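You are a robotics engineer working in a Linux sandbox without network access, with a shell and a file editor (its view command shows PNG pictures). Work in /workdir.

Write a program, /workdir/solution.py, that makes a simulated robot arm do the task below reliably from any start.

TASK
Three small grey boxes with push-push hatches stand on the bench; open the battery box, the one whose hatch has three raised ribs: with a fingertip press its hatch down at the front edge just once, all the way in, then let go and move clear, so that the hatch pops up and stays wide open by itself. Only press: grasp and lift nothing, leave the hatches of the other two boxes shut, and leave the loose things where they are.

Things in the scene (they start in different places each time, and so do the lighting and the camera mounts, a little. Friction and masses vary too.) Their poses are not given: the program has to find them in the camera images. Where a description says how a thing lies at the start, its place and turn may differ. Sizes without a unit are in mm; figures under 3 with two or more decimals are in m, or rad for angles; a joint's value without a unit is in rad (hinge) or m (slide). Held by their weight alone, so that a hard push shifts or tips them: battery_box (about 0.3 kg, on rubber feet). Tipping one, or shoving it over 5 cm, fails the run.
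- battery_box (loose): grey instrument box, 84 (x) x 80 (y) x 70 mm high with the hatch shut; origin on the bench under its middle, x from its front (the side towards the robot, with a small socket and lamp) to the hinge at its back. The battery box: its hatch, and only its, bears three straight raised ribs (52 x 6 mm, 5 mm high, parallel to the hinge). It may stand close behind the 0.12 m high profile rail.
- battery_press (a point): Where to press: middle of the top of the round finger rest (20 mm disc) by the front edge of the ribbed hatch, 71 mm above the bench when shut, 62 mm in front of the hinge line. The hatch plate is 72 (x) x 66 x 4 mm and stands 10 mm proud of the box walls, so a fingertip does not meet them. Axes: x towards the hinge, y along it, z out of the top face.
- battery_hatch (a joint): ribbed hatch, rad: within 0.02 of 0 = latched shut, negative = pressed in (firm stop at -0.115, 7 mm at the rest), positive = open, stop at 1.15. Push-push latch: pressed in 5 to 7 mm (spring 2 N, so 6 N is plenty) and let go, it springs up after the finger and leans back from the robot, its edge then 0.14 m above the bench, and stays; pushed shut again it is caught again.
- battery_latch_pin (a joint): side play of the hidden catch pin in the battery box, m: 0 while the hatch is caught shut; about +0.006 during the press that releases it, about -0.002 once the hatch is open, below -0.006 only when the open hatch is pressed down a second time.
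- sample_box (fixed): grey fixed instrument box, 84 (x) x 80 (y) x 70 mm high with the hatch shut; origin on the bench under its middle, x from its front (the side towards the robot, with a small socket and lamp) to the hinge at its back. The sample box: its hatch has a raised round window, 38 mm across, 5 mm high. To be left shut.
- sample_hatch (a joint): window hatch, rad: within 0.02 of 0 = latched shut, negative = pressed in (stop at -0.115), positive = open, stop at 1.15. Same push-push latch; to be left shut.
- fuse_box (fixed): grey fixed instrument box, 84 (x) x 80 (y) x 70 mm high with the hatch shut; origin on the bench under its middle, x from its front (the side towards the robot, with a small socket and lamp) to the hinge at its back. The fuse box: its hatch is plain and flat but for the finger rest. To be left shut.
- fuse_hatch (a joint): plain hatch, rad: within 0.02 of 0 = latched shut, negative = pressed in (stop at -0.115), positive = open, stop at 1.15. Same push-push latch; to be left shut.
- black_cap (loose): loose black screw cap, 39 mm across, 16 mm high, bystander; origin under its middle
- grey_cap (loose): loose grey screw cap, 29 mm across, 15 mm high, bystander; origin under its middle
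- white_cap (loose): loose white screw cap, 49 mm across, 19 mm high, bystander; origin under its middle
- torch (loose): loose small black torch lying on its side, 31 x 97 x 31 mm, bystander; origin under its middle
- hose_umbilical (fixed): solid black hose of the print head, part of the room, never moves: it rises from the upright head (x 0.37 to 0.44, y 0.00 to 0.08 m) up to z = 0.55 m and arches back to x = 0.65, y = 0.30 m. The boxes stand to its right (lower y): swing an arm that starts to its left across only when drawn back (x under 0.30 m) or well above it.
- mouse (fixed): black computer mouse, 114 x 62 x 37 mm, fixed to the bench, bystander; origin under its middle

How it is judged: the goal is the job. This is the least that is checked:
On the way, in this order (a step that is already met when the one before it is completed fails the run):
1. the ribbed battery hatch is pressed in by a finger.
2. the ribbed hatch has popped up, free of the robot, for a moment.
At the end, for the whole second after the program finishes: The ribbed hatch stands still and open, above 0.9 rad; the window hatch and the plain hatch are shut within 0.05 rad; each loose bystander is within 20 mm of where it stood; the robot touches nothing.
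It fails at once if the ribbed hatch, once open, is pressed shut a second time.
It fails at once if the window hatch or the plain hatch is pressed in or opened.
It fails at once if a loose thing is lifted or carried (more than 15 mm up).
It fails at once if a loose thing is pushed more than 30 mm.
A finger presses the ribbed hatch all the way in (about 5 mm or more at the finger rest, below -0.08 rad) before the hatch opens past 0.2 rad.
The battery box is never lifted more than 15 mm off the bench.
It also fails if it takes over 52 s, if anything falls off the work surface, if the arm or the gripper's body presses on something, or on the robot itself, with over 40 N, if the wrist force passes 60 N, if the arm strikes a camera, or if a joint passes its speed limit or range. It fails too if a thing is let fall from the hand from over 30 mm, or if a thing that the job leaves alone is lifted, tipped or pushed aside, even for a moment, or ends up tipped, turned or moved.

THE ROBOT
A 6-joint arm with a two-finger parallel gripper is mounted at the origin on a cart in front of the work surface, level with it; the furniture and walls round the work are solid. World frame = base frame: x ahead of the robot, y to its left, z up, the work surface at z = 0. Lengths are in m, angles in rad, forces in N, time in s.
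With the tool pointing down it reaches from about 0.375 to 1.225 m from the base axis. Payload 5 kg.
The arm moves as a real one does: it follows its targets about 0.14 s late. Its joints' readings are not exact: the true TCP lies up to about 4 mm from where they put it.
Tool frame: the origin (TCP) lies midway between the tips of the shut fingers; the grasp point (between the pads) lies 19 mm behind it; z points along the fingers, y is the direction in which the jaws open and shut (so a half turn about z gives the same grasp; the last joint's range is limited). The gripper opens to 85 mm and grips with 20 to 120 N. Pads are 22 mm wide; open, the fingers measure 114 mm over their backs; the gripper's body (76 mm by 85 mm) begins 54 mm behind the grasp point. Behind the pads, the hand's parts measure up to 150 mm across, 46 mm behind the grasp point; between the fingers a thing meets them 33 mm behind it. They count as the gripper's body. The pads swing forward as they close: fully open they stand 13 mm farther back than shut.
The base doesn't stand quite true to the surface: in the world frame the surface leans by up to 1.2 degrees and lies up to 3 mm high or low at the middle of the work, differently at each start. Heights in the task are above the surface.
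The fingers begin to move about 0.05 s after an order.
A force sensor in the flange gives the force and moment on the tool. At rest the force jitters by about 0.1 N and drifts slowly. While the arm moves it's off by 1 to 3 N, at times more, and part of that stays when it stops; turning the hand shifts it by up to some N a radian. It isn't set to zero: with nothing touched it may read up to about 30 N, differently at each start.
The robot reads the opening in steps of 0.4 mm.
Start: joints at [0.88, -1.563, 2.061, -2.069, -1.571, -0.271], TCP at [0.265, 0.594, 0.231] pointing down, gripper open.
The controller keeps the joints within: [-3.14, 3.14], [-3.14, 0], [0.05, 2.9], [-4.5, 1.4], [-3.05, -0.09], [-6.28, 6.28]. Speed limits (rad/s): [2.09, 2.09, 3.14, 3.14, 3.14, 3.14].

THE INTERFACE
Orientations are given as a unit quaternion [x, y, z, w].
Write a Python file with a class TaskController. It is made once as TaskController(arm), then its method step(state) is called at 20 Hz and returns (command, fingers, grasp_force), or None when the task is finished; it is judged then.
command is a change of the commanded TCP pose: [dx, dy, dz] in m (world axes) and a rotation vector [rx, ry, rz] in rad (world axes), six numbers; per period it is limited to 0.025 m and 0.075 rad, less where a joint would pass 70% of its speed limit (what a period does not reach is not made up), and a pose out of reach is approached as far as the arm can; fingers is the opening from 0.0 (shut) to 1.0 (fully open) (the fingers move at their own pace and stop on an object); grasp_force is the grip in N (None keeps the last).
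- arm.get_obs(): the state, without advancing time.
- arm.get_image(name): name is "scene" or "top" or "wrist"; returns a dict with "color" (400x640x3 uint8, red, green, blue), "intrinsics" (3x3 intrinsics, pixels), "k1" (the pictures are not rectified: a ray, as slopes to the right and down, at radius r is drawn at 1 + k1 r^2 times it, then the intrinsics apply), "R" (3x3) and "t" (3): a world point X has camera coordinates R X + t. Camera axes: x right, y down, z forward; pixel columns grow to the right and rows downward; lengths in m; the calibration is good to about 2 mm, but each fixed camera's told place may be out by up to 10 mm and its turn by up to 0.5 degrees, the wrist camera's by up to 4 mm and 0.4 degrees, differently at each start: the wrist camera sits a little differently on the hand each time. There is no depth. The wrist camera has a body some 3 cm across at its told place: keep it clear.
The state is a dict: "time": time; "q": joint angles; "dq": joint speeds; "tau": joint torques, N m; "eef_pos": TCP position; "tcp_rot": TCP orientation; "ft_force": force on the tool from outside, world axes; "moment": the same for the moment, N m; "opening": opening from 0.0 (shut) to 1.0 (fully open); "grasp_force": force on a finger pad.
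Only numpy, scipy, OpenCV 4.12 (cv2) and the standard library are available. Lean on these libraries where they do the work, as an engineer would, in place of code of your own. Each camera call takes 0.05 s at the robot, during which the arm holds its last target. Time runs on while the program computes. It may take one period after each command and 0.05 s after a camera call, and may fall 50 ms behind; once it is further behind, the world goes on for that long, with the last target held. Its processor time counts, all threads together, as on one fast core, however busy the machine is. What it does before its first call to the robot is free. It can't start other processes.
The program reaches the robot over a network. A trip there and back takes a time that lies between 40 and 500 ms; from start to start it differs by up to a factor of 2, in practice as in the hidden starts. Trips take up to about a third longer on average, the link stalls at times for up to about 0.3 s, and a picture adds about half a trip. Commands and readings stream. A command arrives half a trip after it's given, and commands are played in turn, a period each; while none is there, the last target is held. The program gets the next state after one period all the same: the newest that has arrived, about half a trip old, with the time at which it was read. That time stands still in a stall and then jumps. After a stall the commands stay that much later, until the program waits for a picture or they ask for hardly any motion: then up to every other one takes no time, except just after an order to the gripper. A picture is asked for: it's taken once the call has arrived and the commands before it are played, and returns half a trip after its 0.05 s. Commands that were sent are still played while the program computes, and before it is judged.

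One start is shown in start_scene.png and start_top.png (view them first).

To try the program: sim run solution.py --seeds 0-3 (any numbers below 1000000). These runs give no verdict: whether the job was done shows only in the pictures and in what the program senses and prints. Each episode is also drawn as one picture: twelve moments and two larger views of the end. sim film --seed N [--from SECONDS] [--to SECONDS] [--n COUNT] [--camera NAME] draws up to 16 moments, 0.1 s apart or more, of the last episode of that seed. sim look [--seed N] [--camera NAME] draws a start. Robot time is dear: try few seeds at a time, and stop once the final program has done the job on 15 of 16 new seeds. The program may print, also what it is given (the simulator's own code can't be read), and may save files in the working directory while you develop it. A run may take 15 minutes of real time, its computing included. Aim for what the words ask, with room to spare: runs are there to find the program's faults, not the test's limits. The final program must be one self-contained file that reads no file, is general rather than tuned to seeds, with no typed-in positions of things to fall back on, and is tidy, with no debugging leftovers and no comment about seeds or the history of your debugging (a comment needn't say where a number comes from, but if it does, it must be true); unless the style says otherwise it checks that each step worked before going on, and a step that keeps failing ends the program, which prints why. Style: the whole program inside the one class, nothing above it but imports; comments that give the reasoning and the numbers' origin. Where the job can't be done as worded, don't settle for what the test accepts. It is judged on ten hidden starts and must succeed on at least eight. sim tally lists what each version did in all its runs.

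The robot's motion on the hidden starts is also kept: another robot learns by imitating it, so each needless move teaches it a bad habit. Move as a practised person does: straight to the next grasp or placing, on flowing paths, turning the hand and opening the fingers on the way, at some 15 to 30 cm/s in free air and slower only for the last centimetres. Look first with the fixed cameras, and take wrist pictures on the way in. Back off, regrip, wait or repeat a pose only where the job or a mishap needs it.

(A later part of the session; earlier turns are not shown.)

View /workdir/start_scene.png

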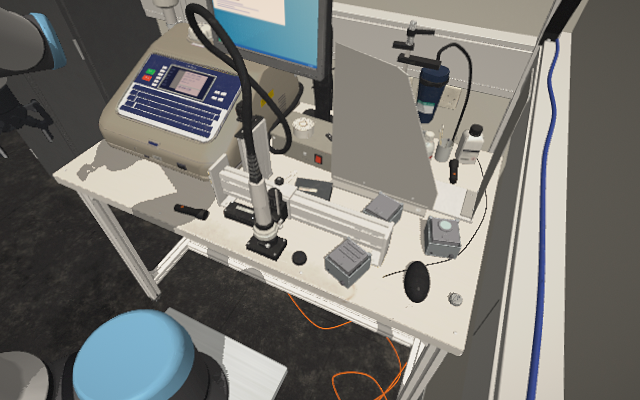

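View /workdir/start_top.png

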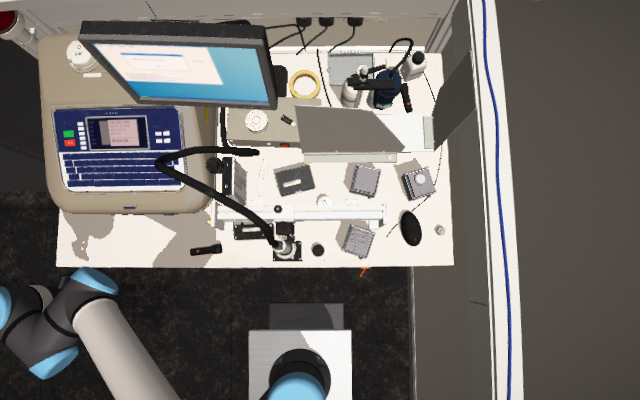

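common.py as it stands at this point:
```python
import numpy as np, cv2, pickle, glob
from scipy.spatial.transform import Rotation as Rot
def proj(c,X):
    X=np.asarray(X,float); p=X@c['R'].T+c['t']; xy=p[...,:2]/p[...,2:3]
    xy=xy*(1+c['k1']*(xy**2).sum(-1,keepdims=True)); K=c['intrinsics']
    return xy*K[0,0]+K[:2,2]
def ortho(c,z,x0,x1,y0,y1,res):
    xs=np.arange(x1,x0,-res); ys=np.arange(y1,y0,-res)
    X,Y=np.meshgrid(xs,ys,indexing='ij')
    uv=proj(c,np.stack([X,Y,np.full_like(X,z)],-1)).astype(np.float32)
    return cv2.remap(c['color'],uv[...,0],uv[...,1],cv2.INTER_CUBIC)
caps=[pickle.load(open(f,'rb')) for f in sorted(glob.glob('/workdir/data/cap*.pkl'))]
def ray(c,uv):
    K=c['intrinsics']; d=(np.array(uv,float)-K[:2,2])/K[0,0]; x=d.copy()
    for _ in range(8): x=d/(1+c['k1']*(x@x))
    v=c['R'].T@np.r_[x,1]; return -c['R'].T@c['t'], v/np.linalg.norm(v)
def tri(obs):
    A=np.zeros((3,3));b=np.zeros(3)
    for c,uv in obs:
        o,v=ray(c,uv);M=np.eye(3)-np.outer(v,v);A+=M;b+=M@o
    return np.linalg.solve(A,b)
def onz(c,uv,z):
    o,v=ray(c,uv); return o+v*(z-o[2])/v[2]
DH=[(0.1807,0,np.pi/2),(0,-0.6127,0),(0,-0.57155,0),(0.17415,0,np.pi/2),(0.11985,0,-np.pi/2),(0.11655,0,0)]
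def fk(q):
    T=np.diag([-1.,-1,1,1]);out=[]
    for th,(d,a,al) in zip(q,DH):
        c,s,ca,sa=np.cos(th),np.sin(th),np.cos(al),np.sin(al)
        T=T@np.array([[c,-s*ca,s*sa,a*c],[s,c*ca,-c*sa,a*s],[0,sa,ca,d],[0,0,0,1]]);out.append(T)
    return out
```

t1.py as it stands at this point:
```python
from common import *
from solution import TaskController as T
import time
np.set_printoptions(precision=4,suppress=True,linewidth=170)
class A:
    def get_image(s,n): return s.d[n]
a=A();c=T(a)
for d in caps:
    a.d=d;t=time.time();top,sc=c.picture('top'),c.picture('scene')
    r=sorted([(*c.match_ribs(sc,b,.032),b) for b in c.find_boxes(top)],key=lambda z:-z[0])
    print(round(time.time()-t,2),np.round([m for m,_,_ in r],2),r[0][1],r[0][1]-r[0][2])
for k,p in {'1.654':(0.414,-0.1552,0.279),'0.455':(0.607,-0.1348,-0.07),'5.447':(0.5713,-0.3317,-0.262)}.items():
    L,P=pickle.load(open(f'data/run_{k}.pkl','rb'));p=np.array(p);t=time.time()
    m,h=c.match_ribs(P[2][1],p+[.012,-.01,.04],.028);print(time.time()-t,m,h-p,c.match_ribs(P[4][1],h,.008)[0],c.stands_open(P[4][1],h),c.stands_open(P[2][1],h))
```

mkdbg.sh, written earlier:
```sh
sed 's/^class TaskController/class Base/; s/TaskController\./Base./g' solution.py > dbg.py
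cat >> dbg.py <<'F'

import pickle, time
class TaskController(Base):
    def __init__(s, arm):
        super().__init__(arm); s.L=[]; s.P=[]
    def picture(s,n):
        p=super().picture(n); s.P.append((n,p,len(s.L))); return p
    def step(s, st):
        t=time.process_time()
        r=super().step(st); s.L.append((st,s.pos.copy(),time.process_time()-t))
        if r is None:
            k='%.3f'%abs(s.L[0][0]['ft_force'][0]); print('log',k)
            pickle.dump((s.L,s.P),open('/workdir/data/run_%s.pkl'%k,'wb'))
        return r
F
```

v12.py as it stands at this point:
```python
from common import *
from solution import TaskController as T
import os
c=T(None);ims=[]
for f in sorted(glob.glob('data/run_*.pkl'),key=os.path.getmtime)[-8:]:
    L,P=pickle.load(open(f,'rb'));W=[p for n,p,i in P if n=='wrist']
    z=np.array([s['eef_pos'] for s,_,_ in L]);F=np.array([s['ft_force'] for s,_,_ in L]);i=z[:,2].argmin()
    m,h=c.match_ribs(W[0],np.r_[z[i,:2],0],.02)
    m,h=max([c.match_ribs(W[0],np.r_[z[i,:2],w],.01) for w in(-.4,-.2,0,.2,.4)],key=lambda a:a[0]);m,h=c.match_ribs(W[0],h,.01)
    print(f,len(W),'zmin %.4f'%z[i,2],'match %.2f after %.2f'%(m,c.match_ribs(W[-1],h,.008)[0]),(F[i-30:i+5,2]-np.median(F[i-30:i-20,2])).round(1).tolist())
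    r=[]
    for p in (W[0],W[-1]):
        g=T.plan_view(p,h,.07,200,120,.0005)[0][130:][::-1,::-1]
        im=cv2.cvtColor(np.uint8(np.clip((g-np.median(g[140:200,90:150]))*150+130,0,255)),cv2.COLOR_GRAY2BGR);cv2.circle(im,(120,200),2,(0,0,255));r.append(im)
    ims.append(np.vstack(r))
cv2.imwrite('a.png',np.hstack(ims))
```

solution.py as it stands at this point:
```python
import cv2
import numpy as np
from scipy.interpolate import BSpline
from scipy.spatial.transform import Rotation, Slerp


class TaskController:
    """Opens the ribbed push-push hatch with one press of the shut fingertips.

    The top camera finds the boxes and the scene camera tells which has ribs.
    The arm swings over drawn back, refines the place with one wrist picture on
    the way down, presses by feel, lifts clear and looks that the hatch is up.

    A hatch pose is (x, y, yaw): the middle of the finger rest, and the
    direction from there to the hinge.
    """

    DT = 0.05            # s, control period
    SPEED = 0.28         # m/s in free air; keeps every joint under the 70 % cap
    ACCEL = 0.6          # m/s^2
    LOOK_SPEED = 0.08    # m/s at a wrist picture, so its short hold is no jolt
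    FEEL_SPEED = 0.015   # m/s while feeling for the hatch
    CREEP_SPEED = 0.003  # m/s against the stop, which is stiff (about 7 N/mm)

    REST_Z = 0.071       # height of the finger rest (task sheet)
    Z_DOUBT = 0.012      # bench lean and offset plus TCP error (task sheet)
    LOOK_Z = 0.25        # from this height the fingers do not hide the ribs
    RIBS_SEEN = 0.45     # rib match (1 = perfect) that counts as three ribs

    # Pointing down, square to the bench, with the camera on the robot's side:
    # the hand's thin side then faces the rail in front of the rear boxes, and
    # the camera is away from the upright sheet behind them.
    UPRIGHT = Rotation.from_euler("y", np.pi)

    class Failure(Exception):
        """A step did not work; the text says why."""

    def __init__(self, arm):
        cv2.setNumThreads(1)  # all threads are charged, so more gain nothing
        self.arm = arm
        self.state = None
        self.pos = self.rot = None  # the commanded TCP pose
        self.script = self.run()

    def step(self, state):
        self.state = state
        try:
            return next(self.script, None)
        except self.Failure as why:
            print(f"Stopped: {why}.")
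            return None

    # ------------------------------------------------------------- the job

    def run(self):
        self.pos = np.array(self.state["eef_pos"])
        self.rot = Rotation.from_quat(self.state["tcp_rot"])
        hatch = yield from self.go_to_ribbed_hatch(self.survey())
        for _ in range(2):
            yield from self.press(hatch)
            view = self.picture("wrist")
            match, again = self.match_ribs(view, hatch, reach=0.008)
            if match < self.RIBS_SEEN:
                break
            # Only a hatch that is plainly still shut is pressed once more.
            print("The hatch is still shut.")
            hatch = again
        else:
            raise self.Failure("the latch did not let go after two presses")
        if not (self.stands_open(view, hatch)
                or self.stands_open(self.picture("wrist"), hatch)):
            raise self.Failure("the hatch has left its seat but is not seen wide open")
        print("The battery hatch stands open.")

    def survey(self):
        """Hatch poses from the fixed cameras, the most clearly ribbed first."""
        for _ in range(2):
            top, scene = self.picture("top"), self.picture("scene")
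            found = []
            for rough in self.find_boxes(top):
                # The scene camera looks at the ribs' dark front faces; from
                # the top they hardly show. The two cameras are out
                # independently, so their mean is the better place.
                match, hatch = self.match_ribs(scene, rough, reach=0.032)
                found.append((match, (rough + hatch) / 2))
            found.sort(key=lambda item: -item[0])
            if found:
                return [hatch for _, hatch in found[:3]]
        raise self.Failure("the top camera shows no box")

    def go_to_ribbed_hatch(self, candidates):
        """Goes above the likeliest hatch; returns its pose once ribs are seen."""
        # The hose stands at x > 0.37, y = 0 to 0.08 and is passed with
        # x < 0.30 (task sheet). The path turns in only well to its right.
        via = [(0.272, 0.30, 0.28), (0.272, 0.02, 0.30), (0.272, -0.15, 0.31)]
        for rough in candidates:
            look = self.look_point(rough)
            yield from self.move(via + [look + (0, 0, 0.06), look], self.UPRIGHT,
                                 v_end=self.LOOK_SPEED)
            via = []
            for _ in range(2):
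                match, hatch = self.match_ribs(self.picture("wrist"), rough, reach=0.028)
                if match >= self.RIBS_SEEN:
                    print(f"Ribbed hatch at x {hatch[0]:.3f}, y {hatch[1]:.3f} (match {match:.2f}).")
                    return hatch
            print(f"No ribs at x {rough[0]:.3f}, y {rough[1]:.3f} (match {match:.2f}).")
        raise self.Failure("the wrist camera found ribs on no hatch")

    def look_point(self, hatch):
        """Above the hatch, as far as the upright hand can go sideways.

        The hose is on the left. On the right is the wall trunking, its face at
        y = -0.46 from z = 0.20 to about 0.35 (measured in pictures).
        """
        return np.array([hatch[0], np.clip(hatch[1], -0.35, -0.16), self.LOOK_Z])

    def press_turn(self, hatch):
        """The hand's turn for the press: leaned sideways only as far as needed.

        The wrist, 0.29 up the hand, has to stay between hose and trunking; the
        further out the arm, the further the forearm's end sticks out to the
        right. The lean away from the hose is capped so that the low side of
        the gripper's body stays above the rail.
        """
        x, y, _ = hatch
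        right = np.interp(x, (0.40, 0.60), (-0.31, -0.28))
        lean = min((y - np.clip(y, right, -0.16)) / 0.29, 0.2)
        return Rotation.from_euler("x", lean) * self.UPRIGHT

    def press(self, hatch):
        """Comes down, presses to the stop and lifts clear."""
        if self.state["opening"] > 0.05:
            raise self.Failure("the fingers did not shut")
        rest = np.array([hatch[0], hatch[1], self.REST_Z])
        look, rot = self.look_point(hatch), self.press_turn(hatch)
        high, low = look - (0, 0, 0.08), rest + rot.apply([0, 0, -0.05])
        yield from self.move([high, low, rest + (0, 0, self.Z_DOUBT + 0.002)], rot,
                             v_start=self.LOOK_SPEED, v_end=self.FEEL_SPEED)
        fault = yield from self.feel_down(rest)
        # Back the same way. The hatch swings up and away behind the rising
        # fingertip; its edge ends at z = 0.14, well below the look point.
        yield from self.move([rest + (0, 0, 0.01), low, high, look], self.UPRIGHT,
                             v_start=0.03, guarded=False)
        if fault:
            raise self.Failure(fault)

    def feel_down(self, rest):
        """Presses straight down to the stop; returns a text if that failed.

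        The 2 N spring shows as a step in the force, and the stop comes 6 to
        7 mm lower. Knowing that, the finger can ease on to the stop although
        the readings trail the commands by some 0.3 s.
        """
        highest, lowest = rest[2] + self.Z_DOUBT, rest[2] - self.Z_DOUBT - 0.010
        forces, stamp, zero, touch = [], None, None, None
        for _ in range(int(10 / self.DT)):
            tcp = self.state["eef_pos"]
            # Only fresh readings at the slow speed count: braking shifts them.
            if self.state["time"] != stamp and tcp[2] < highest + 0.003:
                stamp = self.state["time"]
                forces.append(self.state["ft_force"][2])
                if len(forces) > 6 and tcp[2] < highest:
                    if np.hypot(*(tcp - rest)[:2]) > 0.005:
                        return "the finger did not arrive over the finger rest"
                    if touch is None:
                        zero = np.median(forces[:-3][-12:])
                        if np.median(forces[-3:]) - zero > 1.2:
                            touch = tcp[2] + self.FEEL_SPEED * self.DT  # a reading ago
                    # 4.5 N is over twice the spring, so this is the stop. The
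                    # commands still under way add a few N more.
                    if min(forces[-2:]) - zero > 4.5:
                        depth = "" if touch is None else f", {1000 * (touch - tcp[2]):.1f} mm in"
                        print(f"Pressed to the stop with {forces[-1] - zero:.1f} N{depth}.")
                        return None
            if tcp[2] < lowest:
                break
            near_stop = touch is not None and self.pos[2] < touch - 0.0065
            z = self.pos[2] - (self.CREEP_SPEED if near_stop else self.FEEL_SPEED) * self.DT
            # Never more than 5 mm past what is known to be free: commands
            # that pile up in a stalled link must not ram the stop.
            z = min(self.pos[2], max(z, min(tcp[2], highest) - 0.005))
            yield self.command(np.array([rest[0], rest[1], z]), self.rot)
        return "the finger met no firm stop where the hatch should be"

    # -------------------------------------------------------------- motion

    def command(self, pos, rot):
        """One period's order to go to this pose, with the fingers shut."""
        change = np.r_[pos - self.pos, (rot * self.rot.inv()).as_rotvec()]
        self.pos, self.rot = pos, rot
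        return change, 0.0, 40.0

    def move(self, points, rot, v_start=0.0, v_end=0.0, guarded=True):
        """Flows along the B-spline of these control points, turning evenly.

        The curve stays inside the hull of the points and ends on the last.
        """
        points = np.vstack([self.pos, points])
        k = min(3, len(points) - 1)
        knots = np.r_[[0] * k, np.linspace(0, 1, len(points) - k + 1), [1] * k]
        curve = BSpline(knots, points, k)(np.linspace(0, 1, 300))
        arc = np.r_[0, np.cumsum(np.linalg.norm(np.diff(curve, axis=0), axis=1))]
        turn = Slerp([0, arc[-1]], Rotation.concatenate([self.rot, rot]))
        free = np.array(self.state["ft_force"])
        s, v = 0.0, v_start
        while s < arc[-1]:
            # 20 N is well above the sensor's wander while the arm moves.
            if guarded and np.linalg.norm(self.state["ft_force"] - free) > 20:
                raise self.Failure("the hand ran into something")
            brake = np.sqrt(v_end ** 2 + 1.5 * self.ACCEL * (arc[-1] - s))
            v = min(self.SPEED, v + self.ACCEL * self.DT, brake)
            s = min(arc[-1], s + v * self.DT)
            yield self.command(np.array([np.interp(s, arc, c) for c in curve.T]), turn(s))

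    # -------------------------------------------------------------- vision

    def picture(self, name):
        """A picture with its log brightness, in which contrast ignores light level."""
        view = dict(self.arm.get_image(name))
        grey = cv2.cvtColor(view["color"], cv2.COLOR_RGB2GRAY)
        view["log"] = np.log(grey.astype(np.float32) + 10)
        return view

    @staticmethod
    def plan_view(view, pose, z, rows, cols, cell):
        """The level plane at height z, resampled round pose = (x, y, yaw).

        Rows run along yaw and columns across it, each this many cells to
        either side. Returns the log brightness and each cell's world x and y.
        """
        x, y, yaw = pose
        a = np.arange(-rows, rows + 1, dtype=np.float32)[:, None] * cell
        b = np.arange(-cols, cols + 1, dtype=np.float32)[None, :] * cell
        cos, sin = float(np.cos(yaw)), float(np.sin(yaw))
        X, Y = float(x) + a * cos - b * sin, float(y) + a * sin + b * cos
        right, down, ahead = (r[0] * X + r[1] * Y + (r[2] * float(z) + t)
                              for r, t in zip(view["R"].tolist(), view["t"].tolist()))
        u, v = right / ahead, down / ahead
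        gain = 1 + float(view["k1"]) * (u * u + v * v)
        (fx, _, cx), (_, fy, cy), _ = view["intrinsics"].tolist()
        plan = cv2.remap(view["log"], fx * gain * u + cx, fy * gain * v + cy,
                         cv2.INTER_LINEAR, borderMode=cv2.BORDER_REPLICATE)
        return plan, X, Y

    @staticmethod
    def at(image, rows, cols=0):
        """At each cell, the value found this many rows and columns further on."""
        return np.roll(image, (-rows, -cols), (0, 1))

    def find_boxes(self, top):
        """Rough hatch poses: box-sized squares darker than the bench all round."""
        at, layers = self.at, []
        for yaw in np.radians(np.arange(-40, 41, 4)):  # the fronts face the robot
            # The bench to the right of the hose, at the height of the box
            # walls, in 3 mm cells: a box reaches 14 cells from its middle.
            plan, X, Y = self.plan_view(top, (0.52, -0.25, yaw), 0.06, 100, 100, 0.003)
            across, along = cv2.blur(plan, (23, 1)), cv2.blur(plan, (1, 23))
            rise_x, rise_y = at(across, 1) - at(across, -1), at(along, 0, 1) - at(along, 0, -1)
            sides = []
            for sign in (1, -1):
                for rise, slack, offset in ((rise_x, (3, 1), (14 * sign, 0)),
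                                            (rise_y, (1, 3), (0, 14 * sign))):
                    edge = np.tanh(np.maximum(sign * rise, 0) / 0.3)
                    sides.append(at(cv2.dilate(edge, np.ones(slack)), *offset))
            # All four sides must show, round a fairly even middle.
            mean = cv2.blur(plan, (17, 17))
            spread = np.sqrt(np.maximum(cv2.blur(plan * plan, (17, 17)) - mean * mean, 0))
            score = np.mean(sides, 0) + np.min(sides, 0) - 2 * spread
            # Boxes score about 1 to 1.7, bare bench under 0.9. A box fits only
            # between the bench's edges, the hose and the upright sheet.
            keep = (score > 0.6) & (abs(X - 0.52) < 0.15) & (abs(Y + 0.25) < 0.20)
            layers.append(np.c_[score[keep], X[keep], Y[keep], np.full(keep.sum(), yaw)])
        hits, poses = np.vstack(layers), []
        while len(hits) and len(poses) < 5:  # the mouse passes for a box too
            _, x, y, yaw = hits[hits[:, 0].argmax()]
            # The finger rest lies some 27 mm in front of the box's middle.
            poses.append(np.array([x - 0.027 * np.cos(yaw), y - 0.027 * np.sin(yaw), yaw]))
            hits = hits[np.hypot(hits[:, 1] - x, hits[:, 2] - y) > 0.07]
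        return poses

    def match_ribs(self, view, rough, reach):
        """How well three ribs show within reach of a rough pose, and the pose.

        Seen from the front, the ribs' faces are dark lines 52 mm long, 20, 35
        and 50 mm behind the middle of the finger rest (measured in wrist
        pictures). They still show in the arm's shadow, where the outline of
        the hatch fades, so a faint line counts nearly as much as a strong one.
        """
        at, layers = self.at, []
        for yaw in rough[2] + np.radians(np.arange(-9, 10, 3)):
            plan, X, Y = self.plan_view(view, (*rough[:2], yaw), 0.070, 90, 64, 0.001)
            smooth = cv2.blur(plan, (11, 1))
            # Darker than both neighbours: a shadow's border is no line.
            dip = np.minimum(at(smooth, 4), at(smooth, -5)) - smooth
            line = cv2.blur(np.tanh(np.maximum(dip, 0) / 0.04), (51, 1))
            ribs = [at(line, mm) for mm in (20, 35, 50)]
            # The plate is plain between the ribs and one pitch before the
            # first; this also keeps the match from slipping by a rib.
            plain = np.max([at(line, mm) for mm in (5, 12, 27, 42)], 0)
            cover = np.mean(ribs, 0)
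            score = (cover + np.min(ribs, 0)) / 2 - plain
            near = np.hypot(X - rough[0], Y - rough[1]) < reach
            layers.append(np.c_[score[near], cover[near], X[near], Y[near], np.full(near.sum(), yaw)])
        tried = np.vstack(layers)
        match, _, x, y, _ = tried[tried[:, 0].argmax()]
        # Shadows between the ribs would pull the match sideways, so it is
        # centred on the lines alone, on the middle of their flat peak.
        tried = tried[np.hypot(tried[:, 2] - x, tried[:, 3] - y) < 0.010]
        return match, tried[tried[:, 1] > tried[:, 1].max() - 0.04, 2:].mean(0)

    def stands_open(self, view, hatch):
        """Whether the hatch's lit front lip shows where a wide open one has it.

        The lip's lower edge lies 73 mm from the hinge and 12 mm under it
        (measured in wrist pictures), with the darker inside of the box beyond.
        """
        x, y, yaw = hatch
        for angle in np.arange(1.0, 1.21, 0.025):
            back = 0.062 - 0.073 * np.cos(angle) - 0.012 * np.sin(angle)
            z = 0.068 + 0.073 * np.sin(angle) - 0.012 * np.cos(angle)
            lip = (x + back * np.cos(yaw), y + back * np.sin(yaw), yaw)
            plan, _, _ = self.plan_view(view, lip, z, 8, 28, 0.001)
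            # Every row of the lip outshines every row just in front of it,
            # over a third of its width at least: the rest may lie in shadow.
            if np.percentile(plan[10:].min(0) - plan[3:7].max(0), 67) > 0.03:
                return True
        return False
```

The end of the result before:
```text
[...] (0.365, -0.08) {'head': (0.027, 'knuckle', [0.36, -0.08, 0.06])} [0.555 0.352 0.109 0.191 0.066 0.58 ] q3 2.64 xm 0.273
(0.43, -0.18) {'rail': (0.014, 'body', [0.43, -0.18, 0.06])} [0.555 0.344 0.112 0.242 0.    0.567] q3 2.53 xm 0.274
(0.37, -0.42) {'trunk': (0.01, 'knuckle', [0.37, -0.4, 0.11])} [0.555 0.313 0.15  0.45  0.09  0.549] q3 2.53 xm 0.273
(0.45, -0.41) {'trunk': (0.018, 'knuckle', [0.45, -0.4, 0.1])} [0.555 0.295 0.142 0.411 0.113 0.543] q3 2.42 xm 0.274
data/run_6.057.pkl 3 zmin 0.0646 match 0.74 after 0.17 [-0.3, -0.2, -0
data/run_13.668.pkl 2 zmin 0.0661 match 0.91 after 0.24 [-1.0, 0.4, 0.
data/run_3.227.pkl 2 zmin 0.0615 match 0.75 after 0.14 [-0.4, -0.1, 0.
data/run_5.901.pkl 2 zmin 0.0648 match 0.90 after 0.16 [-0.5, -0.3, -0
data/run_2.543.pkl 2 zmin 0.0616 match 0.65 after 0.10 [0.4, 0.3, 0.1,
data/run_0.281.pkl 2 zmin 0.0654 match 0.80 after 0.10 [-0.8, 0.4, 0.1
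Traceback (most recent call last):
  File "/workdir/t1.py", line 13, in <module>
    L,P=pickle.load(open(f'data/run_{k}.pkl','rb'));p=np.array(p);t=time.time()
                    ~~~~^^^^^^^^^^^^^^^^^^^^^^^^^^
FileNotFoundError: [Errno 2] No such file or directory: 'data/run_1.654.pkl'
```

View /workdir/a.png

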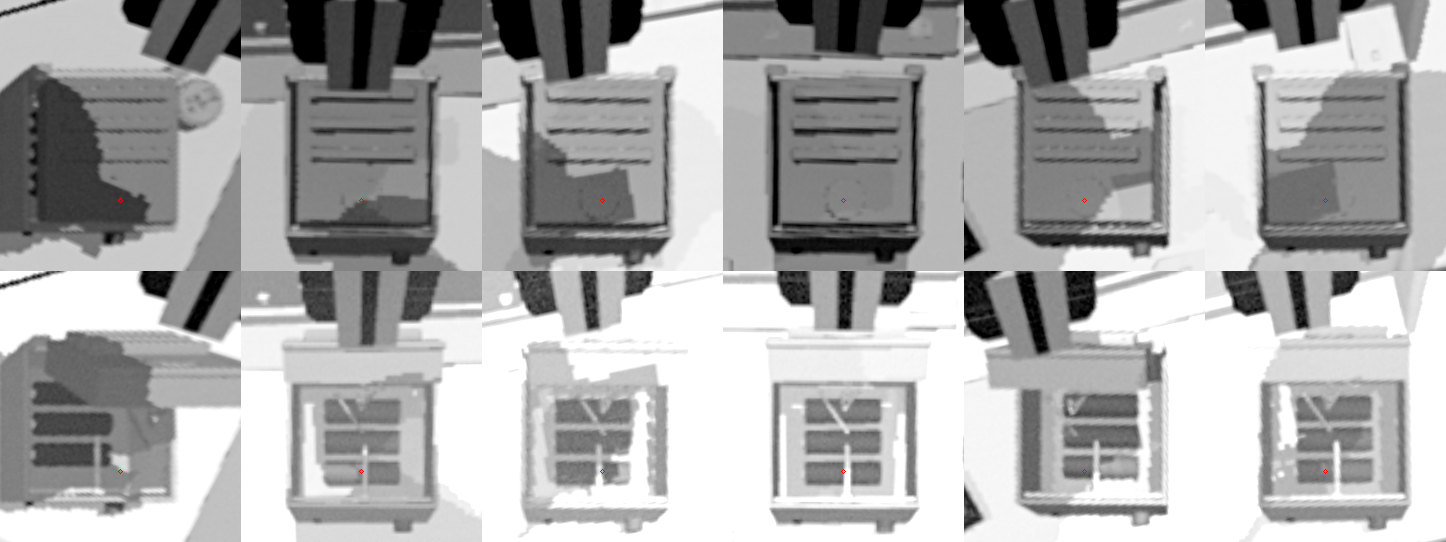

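```bash
cd /workdir; mv data/run_* data/old; sh mkdbg.sh; sim run dbg.py --seeds 0,5,3,11,12,15 | grep -v drawn; python3 v12.py | cut -c1-70
```

View /workdir/a.png

```text
seed 0: ran (9.77 s)
  peaks (forces smoothed over 0.04 s; joint_speed as a share of its limit): {'wrist_N': 11.75, 'joint_speed': 0.55}
  printed:
    Ribbed hatch at x 0.399, y -0.404 (match 0.55).
    Pressed to the stop with 8.4 N, 6.4 mm in.
    The battery hatch stands open.
    log 6.057
seed 5: ran (9.93 s)
  peaks (forces smoothed over 0.04 s; joint_speed as a share of its limit): {'wrist_N': 7.95, 'joint_speed': 0.55}
  printed:
    Ribbed hatch at x 0.591, y -0.127 (match 0.68).
    Pressed to the stop with 6.0 N, 7.1 mm in.
    The battery hatch stands open.
    log 2.543
seed 3: ran (10.35 s)
  peaks (forces smoothed over 0.04 s; joint_speed as a share of its limit): {'wrist_N': 19.9, 'joint_speed': 0.55}
  printed:
    Ribbed hatch at x 0.570, y -0.332 (match 0.63).
    Pressed to the stop with 8.1 N, 4.9 mm in.
    The battery hatch stands open.
    log 5.447
seed 11: ran (9.65 s)
  peaks (forces smoothed over 0.04 s; joint_speed as a share of its limit): {'wrist_N': 10.45, 'joint_speed': 0.55}
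  printed:
    Ribbed hatch at x 0.585, y -0.249 (match 1.00).
    Pressed to the stop with 7.8 N, 6.2 mm in.
    The battery hatch stands open.
    log 8.989
seed 12: ran (9.6 s)
  peaks (forces smoothed over 0.04 s; joint_speed as a share of its limit): {'wrist_N': 10.11, 'joint_speed': 0.55}
  printed:
    Ribbed hatch at x 0.590, y -0.329 (match 0.83).
    Pressed to the stop with 7.5 N, 6.7 mm in.
    The battery hatch stands open.
    log 4.897
seed 15: ran (10.49 s)
  peaks (forces smoothed over 0.04 s; joint_speed as a share of its limit): {'wrist_N': 13.76, 'joint_speed': 0.55}
  printed:
    Ribbed hatch at x 0.594, y -0.208 (match 0.96).
    Pressed to the stop with 7.8 N, 7.0 mm in.
    The battery hatch stands open.
    log 2.521
6 run
data/run_6.057.pkl 2 zmin 0.0646 match 0.55 after 0.17 [-0.3, -0.2, 0.
data/run_5.447.pkl 2 zmin 0.0590 match 0.62 after 0.06 [-0.6, -0.4, -0
data/run_8.989.pkl 2 zmin 0.0626 match 1.00 after 0.03 [-0.6, 0.0, -0.
data/run_2.543.pkl 2 zmin 0.0612 match 0.61 after 0.10 [-0.0, 0.6, -0.
data/run_4.897.pkl 2 zmin 0.0685 match 0.90 after 0.30 [-2.8, -1.1, -0
data/run_2.521.pkl 2 zmin 0.0586 match 0.96 after 0.01 [-0.1, 0.0, 0.0
```

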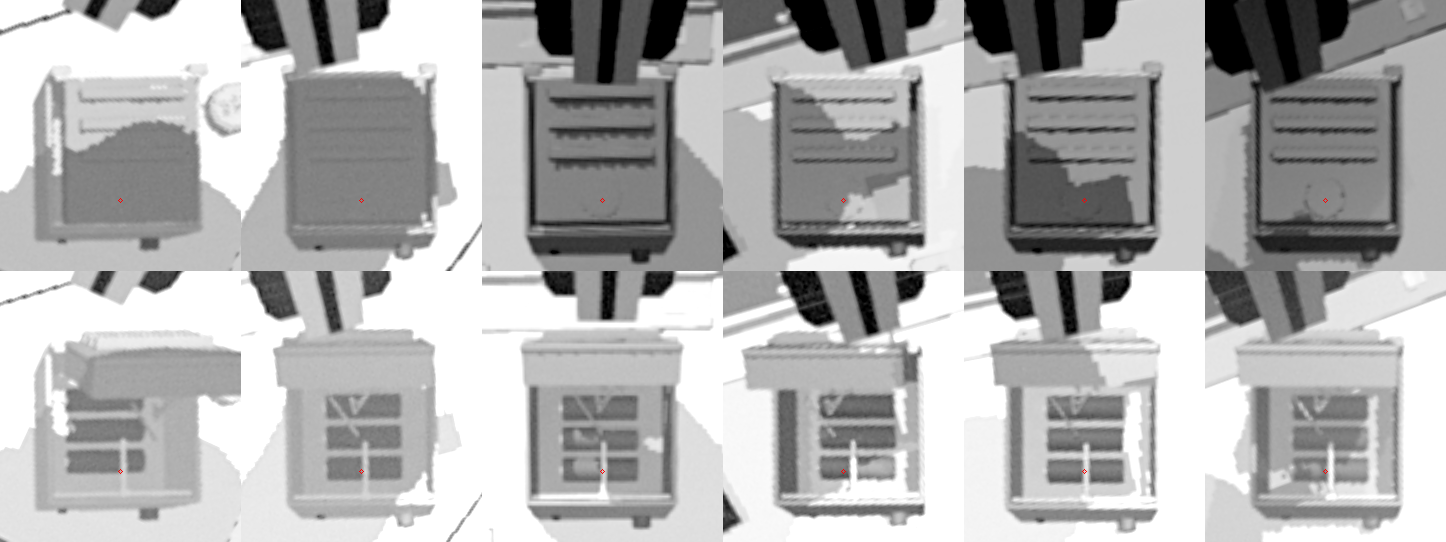

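```bash
cd /workdir; cat > v14.py <<'E'
from common import *
from solution import TaskController as T
c=T(None);at=c.at;ims=[]
for k,h in (('6.057',(0.399,-0.404,.44)),('5.447',(0.570,-0.332,-.24)),('2.543',(0.591,-0.127,-.28))):
    L,P=pickle.load(open(f'data/run_{k}.pkl','rb'));p=P[2][1]
    g=T.plan_view(p,h,.07,70,50,.001)[0];s=cv2.blur(g,(11,1));dip=np.minimum(at(s,4),at(s,-5))-s
    print(k,[np.round(dip[70+i-1:70+i+2,20:81:4].max(0),2).tolist() for i in(20,35,50)],dip[60:85,35:65].std())
    ims.append(np.vstack([cv2.resize(np.uint8(np.clip(a,0,255))[50:][::-1,::-1],None,fx=6,fy=6,interpolation=0) for a in((g-np.median(g[60:85,35:65]))*400+100,np.tanh(dip/.04)*255)]))
cv2.imwrite('a.png',np.hstack(ims))
E
python3 v14.py
```

View /workdir/a.png

```text
6.057 [[0.019999999552965164, 0.029999999329447746, 0.03999999910593033, 0.03999999910593033, 0.03999999910593033, 0.03999999910593033, 0.03999999910593033, 0.03999999910593033, 0.03999999910593033, 0.03999999910593033, 0.03999999910593033, 0.03999999910593033, 0.029999999329447746, 0.019999999552965164, 0.019999999552965164, 0.05999999865889549], [-0.09000000357627869, 0.0, 0.05000000074505806, 0.05000000074505806, 0.03999999910593033, 0.029999999329447746, 0.03999999910593033, 0.019999999552965164, -0.09000000357627869, -0.17000000178813934, 0.0, 0.20999999344348907, 0.2199999988079071, 0.11999999731779099, 0.029999999329447746, 0.03999999910593033], [0.1899999976158142, 0.3199999928474426, 0.4000000059604645, 0.4300000071525574, 0.4399999976158142, 0.41999998688697815, 0.3700000047683716, 0.33000001311302185, 0.28999999165534973, 0.30000001192092896, 0.3100000023841858, 0.33000001311302185, 0.23000000417232513, 0.10999999940395355, 0.0, -0.0]] 0.0063518765
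5.447 [[0.009999999776482582, 0.029999999329447746, 0.05999999865889549, 0.07000000029802322, 0.05999999865889549, 0.05999999865889549, 0.05999999865889549, 0.05999999865889549, 0.05999999865889549, 0.05999999865889549, 0.05999999865889549, 0.05999999865889549, 0.05999999865889549, 0.03999999910593033, 0.019999999552965164, -0.0], [0.009999999776482582, 0.029999999329447746, 0.05000000074505806, 0.05999999865889549, 0.05999999865889549, 0.05999999865889549, 0.05999999865889549, 0.05999999865889549, 0.05999999865889549, 0.05999999865889549, 0.05999999865889549, 0.05999999865889549, 0.05000000074505806, 0.03999999910593033, 0.019999999552965164, 0.0], [0.009999999776482582, 0.029999999329447746, 0.03999999910593033, 0.05000000074505806, 0.05999999865889549, 0.05999999865889549, 0.05999999865889549, 0.05999999865889549, 0.07000000029802322, 0.05999999865889549, 0.05999999865889549, 0.07000000029802322, 0.05999999865889549, 0.05000000074505806, 0.029999999329447746, 0.009999999776482582]] 0.018954251
2.543 [[0.009999999776482582, 0.15000000596046448, 0.27000001072883606, 0.36000001430511475, 0.36000001430511475, 0.3700000047683716, 0.3700000047683716, 0.36000001430511475, 0.3499999940395355, 0.3499999940395355, 0.36000001430511475, 0.3700000047683716, 0.3700000047683716, 0.2800000011920929, 0.14000000059604645, 0.009999999776482582], [0.07000000029802322, 0.18000000715255737, 0.2199999988079071, 0.15000000596046448, 0.14000000059604645, 0.18000000715255737, 0.1899999976158142, 0.18000000715255737, 0.25, 0.3499999940395355, 0.3799999952316284, 0.3799999952316284, 0.3700000047683716, 0.3100000023841858, 0.17000000178813934, 0.05000000074505806], [0.05000000074505806, 0.28999999165534973, 0.5199999809265137, 0.6200000047683716, 0.5799999833106995, 0.6100000143051147, 0.6100000143051147, 0.6499999761581421, 0.6200000047683716, 0.5199999809265137, 0.36000001430511475, 0.3100000023841858, 0.36000001430511475, 0.3199999928474426, 0.1599999964237213, 0.05000000074505806]] 0.17953098
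```

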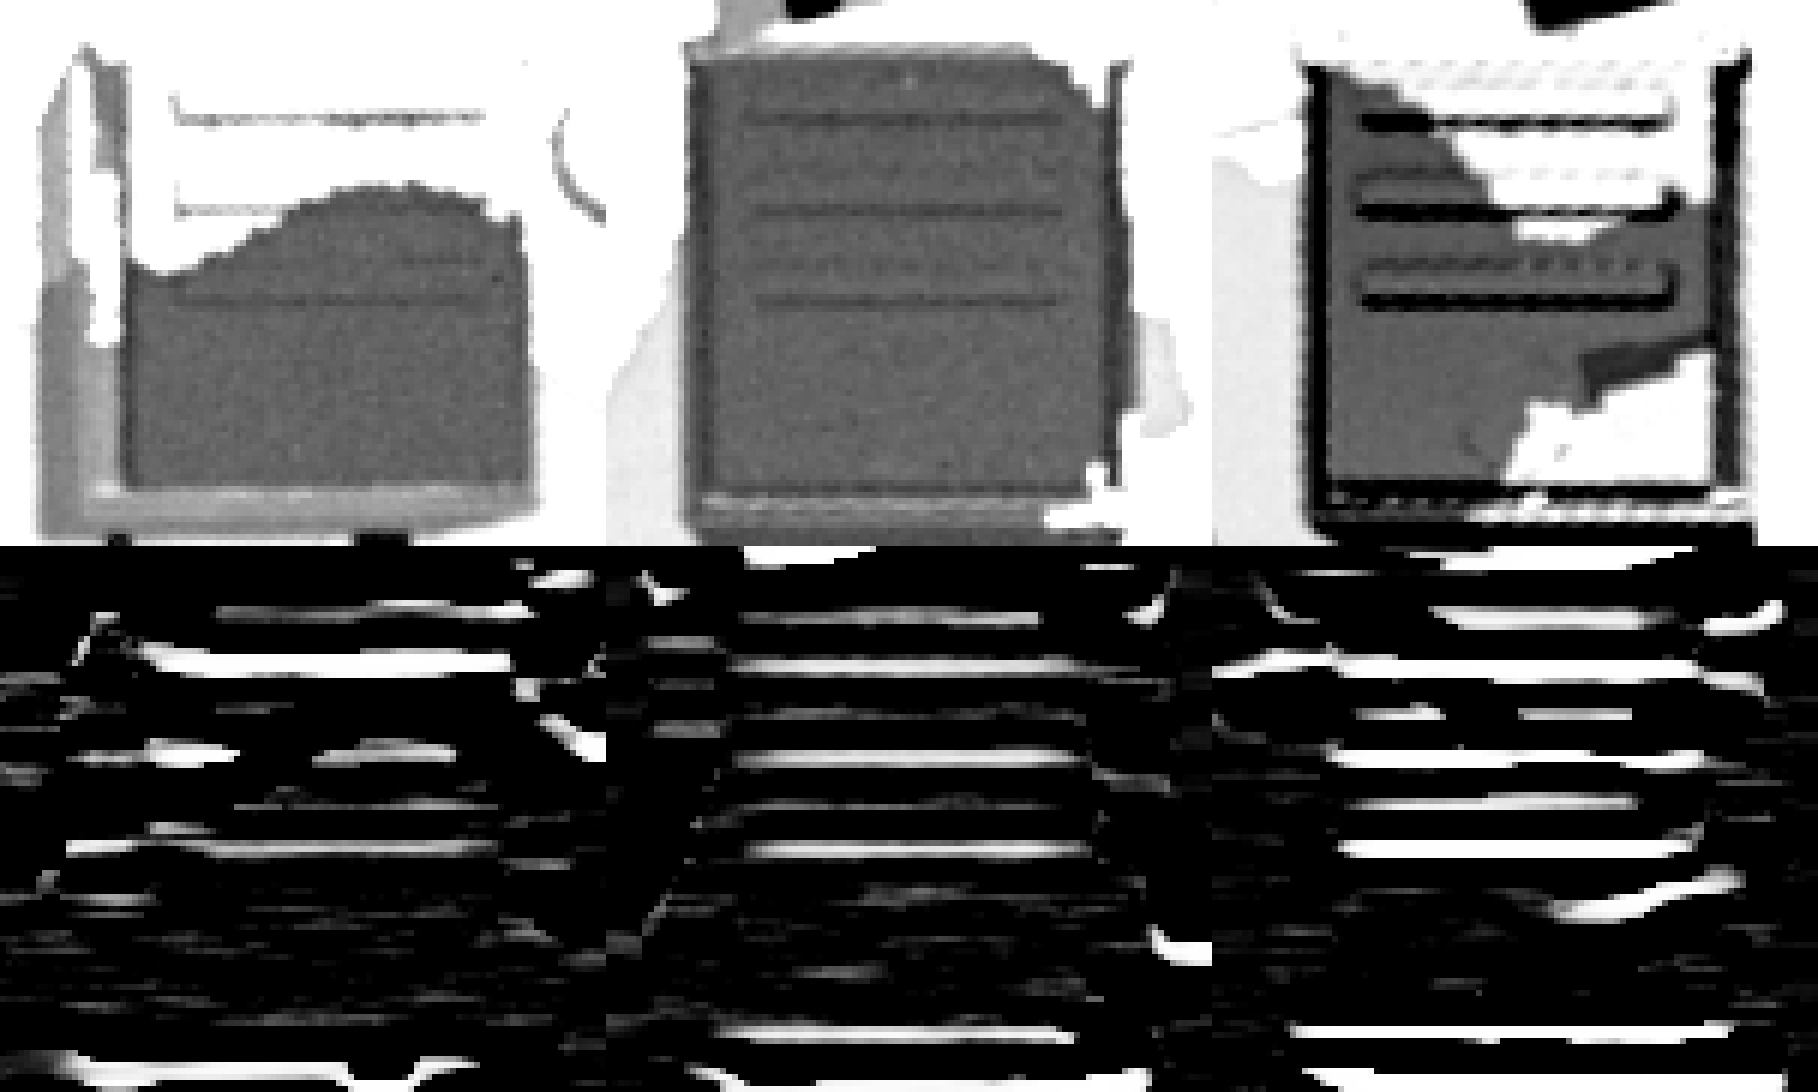

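```bash
cd /workdir; python3 - <<'E'
s=open('solution.py').read()
def rep(a,b):
    global s
    assert a in s,a
    s=s.replace(a,b)
a=s.index("            # The plate is plain between");b=s.index('    def stands_open')
s=s[:a]+'''            # The plate is plain in front of the ribs; this also keeps the
            # match from slipping back by one rib.
            plain = np.max([at(line, mm) for mm in (5, 9, 13)], 0)
            match = (np.mean(ribs, 0) + np.min(ribs, 0)) / 2 - plain
            # The ribs' ends are weak marks; the plate's sides, 66 mm apart,
            # help to centre the pose.
            smooth = cv2.blur(plan, (1, 11))
            edge = cv2.blur(np.tanh(abs(at(smooth, 0, 1) - at(smooth, 0, -1)) / 0.08), (1, 61))
            fit = np.mean(ribs, 0) + 0.2 * (at(edge, 22, 33) + at(edge, 22, -33))
            near = np.hypot(X - rough[0], Y - rough[1]) < reach
            layers.append(np.c_[match[near], fit[near], X[near], Y[near], np.full(near.sum(), yaw)])
        tried = np.vstack(layers)
        match, _, x, y, _ = tried[tried[:, 0].argmax()]
        # Saturated lines give a flat peak: take the middle of it.
        tried = tried[np.hypot(tried[:, 2] - x, tried[:, 3] - y) < 0.010]
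        return match, tried[tried[:, 1] > tried[:, 1].max() - 0.04, 2:].mean(0)

'''+s[b:]
rep("/ 0.04), (51","/ 0.03), (51")
a=s.index('            view = self.picture("wrist")\n');b=s.index('    def survey')
s=s[:a]+'''            for _ in range(2):  # the hatch may still be rising in the first picture
                view = self.picture("wrist")
                if self.stands_open(view, hatch):
                    print("The battery hatch stands open.")
                    return
            # Only a hatch that is plainly still shut is pressed once more.
            match, hatch = self.match_ribs(view, hatch, reach=0.008)
            if match < self.RIBS_SEEN:
                raise self.Failure("the hatch is seen neither shut nor wide open")
            print("The hatch is still shut.")
        raise self.Failure("the latch did not let go after two presses")

'''+s[b:]
open('solution.py','w').write(s)
E
sed -i '/^for k,p in/,$d' t1.py; python3 t1.py | cut -c1-40
cat > t3.py <<'E'
from common import *
from solution import TaskController as T
c=T(None);ims=[]
class A:
    def get_image(s,n): return s.d[n]
c.arm=A()
import sys
for f in sorted(glob.glob(sys.argv[1],recursive=True)):
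    L,P=pickle.load(open(f,'rb'));c.arm.d={n:p for n,p,i in P[:2]};W=[p for n,p,i in P if n=='wrist']
    cand=c.survey();m,h=c.match_ribs(W[0],cand[0],.028)
    print(f,'match %.2f after %.2f'%(m,c.match_ribs(W[-1],h,.008)[0]),'lip shut/open',c.stands_open(W[0],h),c.stands_open(W[-1],h),((h-cand[0])*[1e3,1e3,57]).round(1),[round(c.match_ribs(W[0],k,.028)[0],2) for k in cand[1:]])
    g=T.plan_view(W[0],h,.07,200,120,.0005)[0][140:380][::-1,::-1]
    im=cv2.cvtColor(np.uint8(np.clip((g-np.median(g[140:200,90:150]))*200+130,0,255)),cv2.COLOR_GRAY2BGR);cv2.circle(im,(120,179),20,(0,0,255))
    for u in(54,186): cv2.line(im,(u,150),(u,200),(0,0,255))
    ims.append(im)
ims+=[ims[0]*0]*(-len(ims)%6)
cv2.imwrite('a.png',np.vstack([np.hstack(ims[i:i+6]) for i in range(0,len(ims),6)]))
E
python3 t3.py 'data/**/run_*.pkl'
```

View /workdir/a.png

```text
0.12 [0.97 0.2  0.17 0.16] [ 0.3913 -0.4
0.1 [0.95 0.37 0.31 0.26 0.15] [ 0.5934 
0.11 [0.88 0.32 0.22 0.18] [ 0.4123 -0.1
0.11 [0.98 0.21 0.15 0.15] [ 0.5663 -0.3
0.09 [0.99 0.2  0.17 0.13] [ 0.5987 -0.1
0.1 [0.99 0.16 0.14 0.13 0.12] [ 0.5912 
0.12 [0.99 0.22 0.14 0.13] [ 0.5843 -0.2
0.13 [0.98 0.2  0.12 0.08] [ 0.5895 -0.2
0.14 [0.97 0.36 0.33 0.32 0.16] [ 0.3938
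0.14 [0.9  0.24 0.23 0.22 0.11] [ 0.411 
0.13 [0.91 0.21 0.19 0.14] [ 0.4187 -0.1
0.13 [0.99 0.17 0.17 0.12] [ 0.568  -0.2
0.12 [0.91 0.28 0.16 0.12] [ 0.5915 -0.3
0.14 [0.91 0.32 0.28 0.17 0.14] [ 0.4121
0.14 [0.92 0.26 0.16 0.15] [ 0.4119 -0.1
0.12 [0.96 0.22 0.17 0.07] [ 0.581  -0.2
data/old/run_0.281.pkl match 0.94 after 0.13 lip shut/open False True [-0.1 -3.3  0. ] [np.float64(0.3), np.float64(0.19)]
data/old/run_0.455.pkl match 0.93 after -0.11 lip shut/open False True [ 8.6 -4.8  1.2] [np.float64(0.13), np.float64(0.17)]
data/old/run_1.654.pkl match 0.85 after 0.28 lip shut/open False True [ 10.5 -14.5   1.3] [np.float64(0.24), np.float64(0.13)]
data/old/run_13.668.pkl match 0.95 after 0.20 lip shut/open False True [13.1 -8.6  2.1] [np.float64(0.19), np.float64(0.2)]
data/old/run_2.543.pkl match 0.79 after 0.03 lip shut/open False True [3.8 0.5 0. ] [np.float64(0.23), np.float64(0.19)]
data/old/run_3.227.pkl match 0.93 after 0.02 lip shut/open False True [11.7 -8.1  1.9] [np.float64(0.25), np.float64(0.13)]
data/old/run_5.447.pkl match 0.85 after 0.01 lip shut/open False True [ 5.4 -3.3  0. ] [np.float64(0.25), np.float64(0.18)]
data/old/run_5.901.pkl match 0.91 after 0.24 lip shut/open True True [ 1.9 -2.5 -1.1] [np.float64(0.16), np.float64(0.15)]
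data/old/run_6.057.pkl match 0.83 after 0.10 lip shut/open False False [ 6.8 -3.7  0.9] [np.float64(0.12), np.float64(0.23)]
data/run_2.521.pkl match 0.95 after -0.05 lip shut/open False True [12.8 -7.1  1.6] [np.float64(0.19), np.float64(0.16)]
data/run_2.543.pkl match 0.75 after -0.05 lip shut/open False True [3.8 0.5 0. ] [np.float64(0.22), np.float64(0.19)]
data/run_4.897.pkl match 0.89 after 0.19 lip shut/open False True [ 5.7 -9.4  1. ] [np.float64(0.17), np.float64(0.13)]
data/run_5.447.pkl match 0.82 after 0.04 lip shut/open False True [ 5.5 -2.8  0. ] [np.float64(0.2), np.float64(0.17)]
data/run_6.057.pkl match 0.65 after 0.10 lip shut/open True False [ 7.5 -4.2  1. ] [np.float64(0.14), np.float64(0.24)]
data/run_8.989.pkl match 0.99 after 0.00 lip shut/open False True [20.1 -0.9  0.9] [np.float64(0.27), np.float64(0.15)]
```

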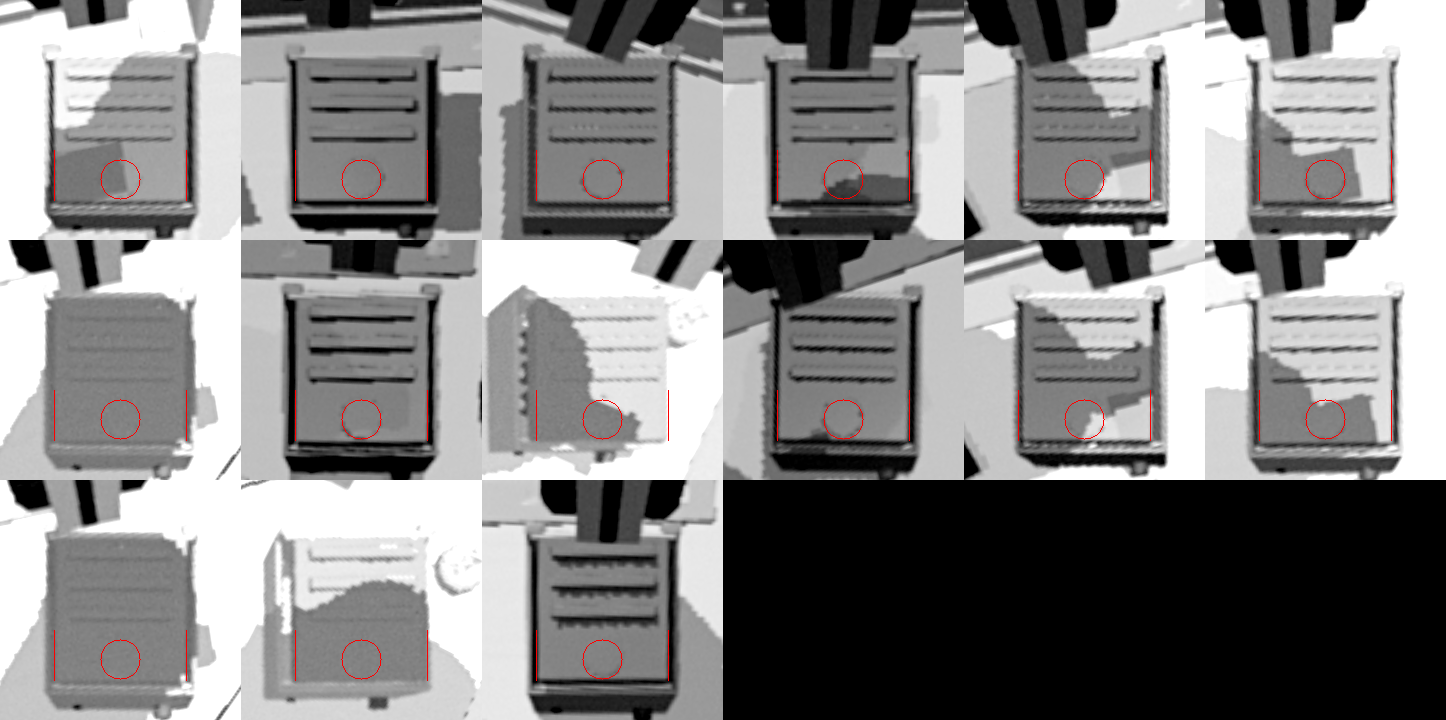

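```bash
cd /workdir; python3 - <<'E'
s=open('solution.py').read()
def rep(a,b):
    global s
    assert a in s,a
    s=s.replace(a,b)
a=s.index('        hatch = yield from self.go_to');b=s.index('    def survey')
s=s[:a]+'''        match, hatch = yield from self.go_to_ribbed_hatch(self.survey())
        for _ in range(2):
            yield from self.press(hatch)
            view = self.picture("wrist")
            # Pressing an open hatch would shut it, so a second press needs the
            # ribs lying where they lay, nearly as clear as before.
            match_now, hatch_now = self.match_ribs(view, hatch, reach=0.008)
            if match_now < max(self.RIBS_SEEN, 0.7 * match):
                break
            print("The hatch is still shut.")
            hatch = hatch_now
        else:
            raise self.Failure("the latch did not let go after two presses")
        # The hatch may still be rising in the first picture.
        if not (self.stands_open(view, hatch) or self.stands_open(self.picture("wrist"), hatch)):
            raise self.Failure("the hatch has left its seat but is not seen wide open")
        print("The battery hatch stands open.")

'''+s[b:]
rep("returns its pose once ribs are seen","returns match and pose once ribs are seen")
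rep("                    return hatch\n","                    return match, hatch\n")
rep("rough, reach=0.028)","rough, reach=0.035)")
rep("0.070, 90, 64, 0.001)","0.070, 94, 72, 0.001)")
rep('''            # The finger rest lies some 27 mm in front of the box's middle.
            poses.append(np.array([x - 0.027 * np.cos(yaw), y - 0.027 * np.sin(yaw), yaw]))''','''            # The finger rest lies some 22 mm in front of the dark square's middle.
            poses.append(np.array([x - 0.022 * np.cos(yaw), y - 0.022 * np.sin(yaw), yaw]))''')
a=s.index('    def stands_open')
s=s[:a]+'''    def stands_open(self, view, hatch):
        """Whether the hatch's front lip shows where a wide open one has it.

        The lip's lower edge lies 73 mm from the hinge and 12 mm under it
        (measured in wrist pictures). It is a straight step in brightness, up or
        down as the shadows fall, with the even face of the lip behind it.
        """
        x, y, yaw = hatch
        for angle in np.arange(1.05, 1.23, 0.025):  # round the stop at 1.15
            back = 0.062 - 0.073 * np.cos(angle) - 0.012 * np.sin(angle)
            z = 0.068 + 0.073 * np.sin(angle) - 0.012 * np.cos(angle)
            lip = (x + back * np.cos(yaw), y + back * np.sin(yaw), yaw)
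            plan, _, _ = self.plan_view(view, lip, z, 8, 30, 0.001)
            step, unevenness = abs(plan[10] - plan[6]), plan[10:].std(0)
            if np.median(step - unevenness) > 0.03:
                return True
        return False
'''
open('solution.py','w').write(s)
open('s2.py','w').write(s.replace('''            if np.median(step - unevenness) > 0.03:
                return True
        return False''','''            r.append(round(float(np.median(step - unevenness)),2))
        return r''').replace("        x, y, yaw = hatch\n        for angle in np.arange(1.05, 1.23","        x, y, yaw = hatch;r=[]\n        for angle in np.arange(1.0, 1.28"))
E
sed 's/from solution/from s2/; s/c.stands_open(W\[0\],h),//; s/,.028)/,.035)/g' t3.py > t4.py; python3 t4.py 'data/**/run_*.pkl' | sed 's/np.float64//g'
```

```text
data/old/run_0.281.pkl match 0.97 after 0.24 lip shut/open [-0.01, -0.0, -0.02, 0.01, -0.06, -0.07, 0.13, 0.35, 0.12, -0.0, -0.06, -0.05] [-2.6 -2.5  0. ] [(0.29), (0.18)]
data/old/run_0.455.pkl match 0.92 after -0.09 lip shut/open [-0.0, -0.01, -0.1, -0.06, -0.09, 0.23, 0.39, 0.18, -0.0, -0.08, -0.08, -0.1] [ 6.1 -5.   1.7] [(0.12), (0.22)]
data/old/run_1.654.pkl match 0.88 after 0.02 lip shut/open [-0.01, -0.0, -0.01, 0.02, -0.1, -0.08, 0.31, 0.41, 0.06, -0.02, -0.06, -0.06] [  8.  -15.1   1.2] [(0.25), (0.15)]
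data/old/run_13.668.pkl match 0.96 after 0.21 lip shut/open [-0.06, -0.01, 0.1, 0.05, -0.07, 0.04, 0.23, 0.37, 0.02, -0.07, -0.08, -0.09] [10.5 -8.8  2.7] [(0.21), (0.22)]
data/old/run_2.543.pkl match 0.75 after 0.03 lip shut/open [0.1, 0.03, -0.03, -0.18, -0.12, 0.06, 0.48, 0.08, 0.0, -0.05, -0.06, -0.08] [1.4 1.2 0. ] [(0.28), (0.17)]
data/old/run_3.227.pkl match 0.92 after 0.03 lip shut/open [-0.0, -0.01, 0.16, 0.08, 0.01, 0.04, 0.12, 0.02, -0.01, -0.05, -0.07, 0.01] [ 9.4 -7.5  1.8] [(0.23), (0.13)]
data/old/run_5.447.pkl match 0.83 after 0.13 lip shut/open [0.02, -0.0, -0.02, -0.03, 0.02, 0.24, 0.09, 0.0, -0.0, -0.02, -0.02, -0.02] [ 2.5 -2.6  0. ] [(0.27), (0.17)]
data/old/run_5.901.pkl match 0.92 after 0.08 lip shut/open [0.01, 0.0, 0.02, 0.06, -0.03, 0.04, 0.14, 0.52, 0.13, -0.0, -0.08, -0.08] [-0.8 -2.6 -1.2] [(0.17), (0.22)]
data/old/run_6.057.pkl match 0.88 after 0.07 lip shut/open [0.0, -0.0, -0.02, -0.11, -0.13, -0.06, 0.12, 0.39, 0.28, 0.0, -0.04, -0.04] [ 4.3 -4.7 -0. ] [(0.13), (0.23)]
data/run_2.521.pkl match 0.97 after 0.01 lip shut/open [-0.01, -0.0, -0.06, -0.08, 0.02, 0.22, 0.24, 0.14, -0.0, -0.07, -0.08, -0.09] [10.5 -6.1  0.4] [(0.28), (0.34)]
data/run_2.543.pkl match 0.77 after -0.05 lip shut/open [0.06, -0.01, -0.07, -0.15, -0.01, 0.17, 0.34, 0.06, 0.0, -0.06, -0.06, -0.09] [1.4 1.2 0. ] [(0.24), (0.16)]
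data/run_4.897.pkl match 0.91 after 0.31 lip shut/open [0.01, -0.04, -0.09, 0.14, 0.26, 0.18, 0.17, 0.02, -0.01, -0.06, -0.06, -0.03] [ 3.3 -8.9  1.8] [(0.35), (0.13)]
data/run_5.447.pkl match 0.83 after 0.02 lip shut/open [-0.0, -0.0, -0.02, 0.02, 0.07, 0.17, 0.04, 0.01, -0.01, -0.02, -0.03, -0.01] [ 2.5 -2.6  0. ] [(0.22), (0.17)]
data/run_6.057.pkl match 0.61 after 0.14 lip shut/open [-0.03, 0.01, -0.01, -0.01, 0.05, 0.01, 0.2, 0.22, 0.02, 0.0, -0.0, -0.01] [ 5.5 -5.7  1.5] [(0.15), (0.24)]
data/run_8.989.pkl match 0.99 after -0.01 lip shut/open [-0.0, -0.01, -0.03, -0.02, 0.02, 0.16, 0.17, 0.11, -0.0, -0.07, -0.08, -0.07] [17.6 -0.6  0.6] [(0.27), (0.28)]
```

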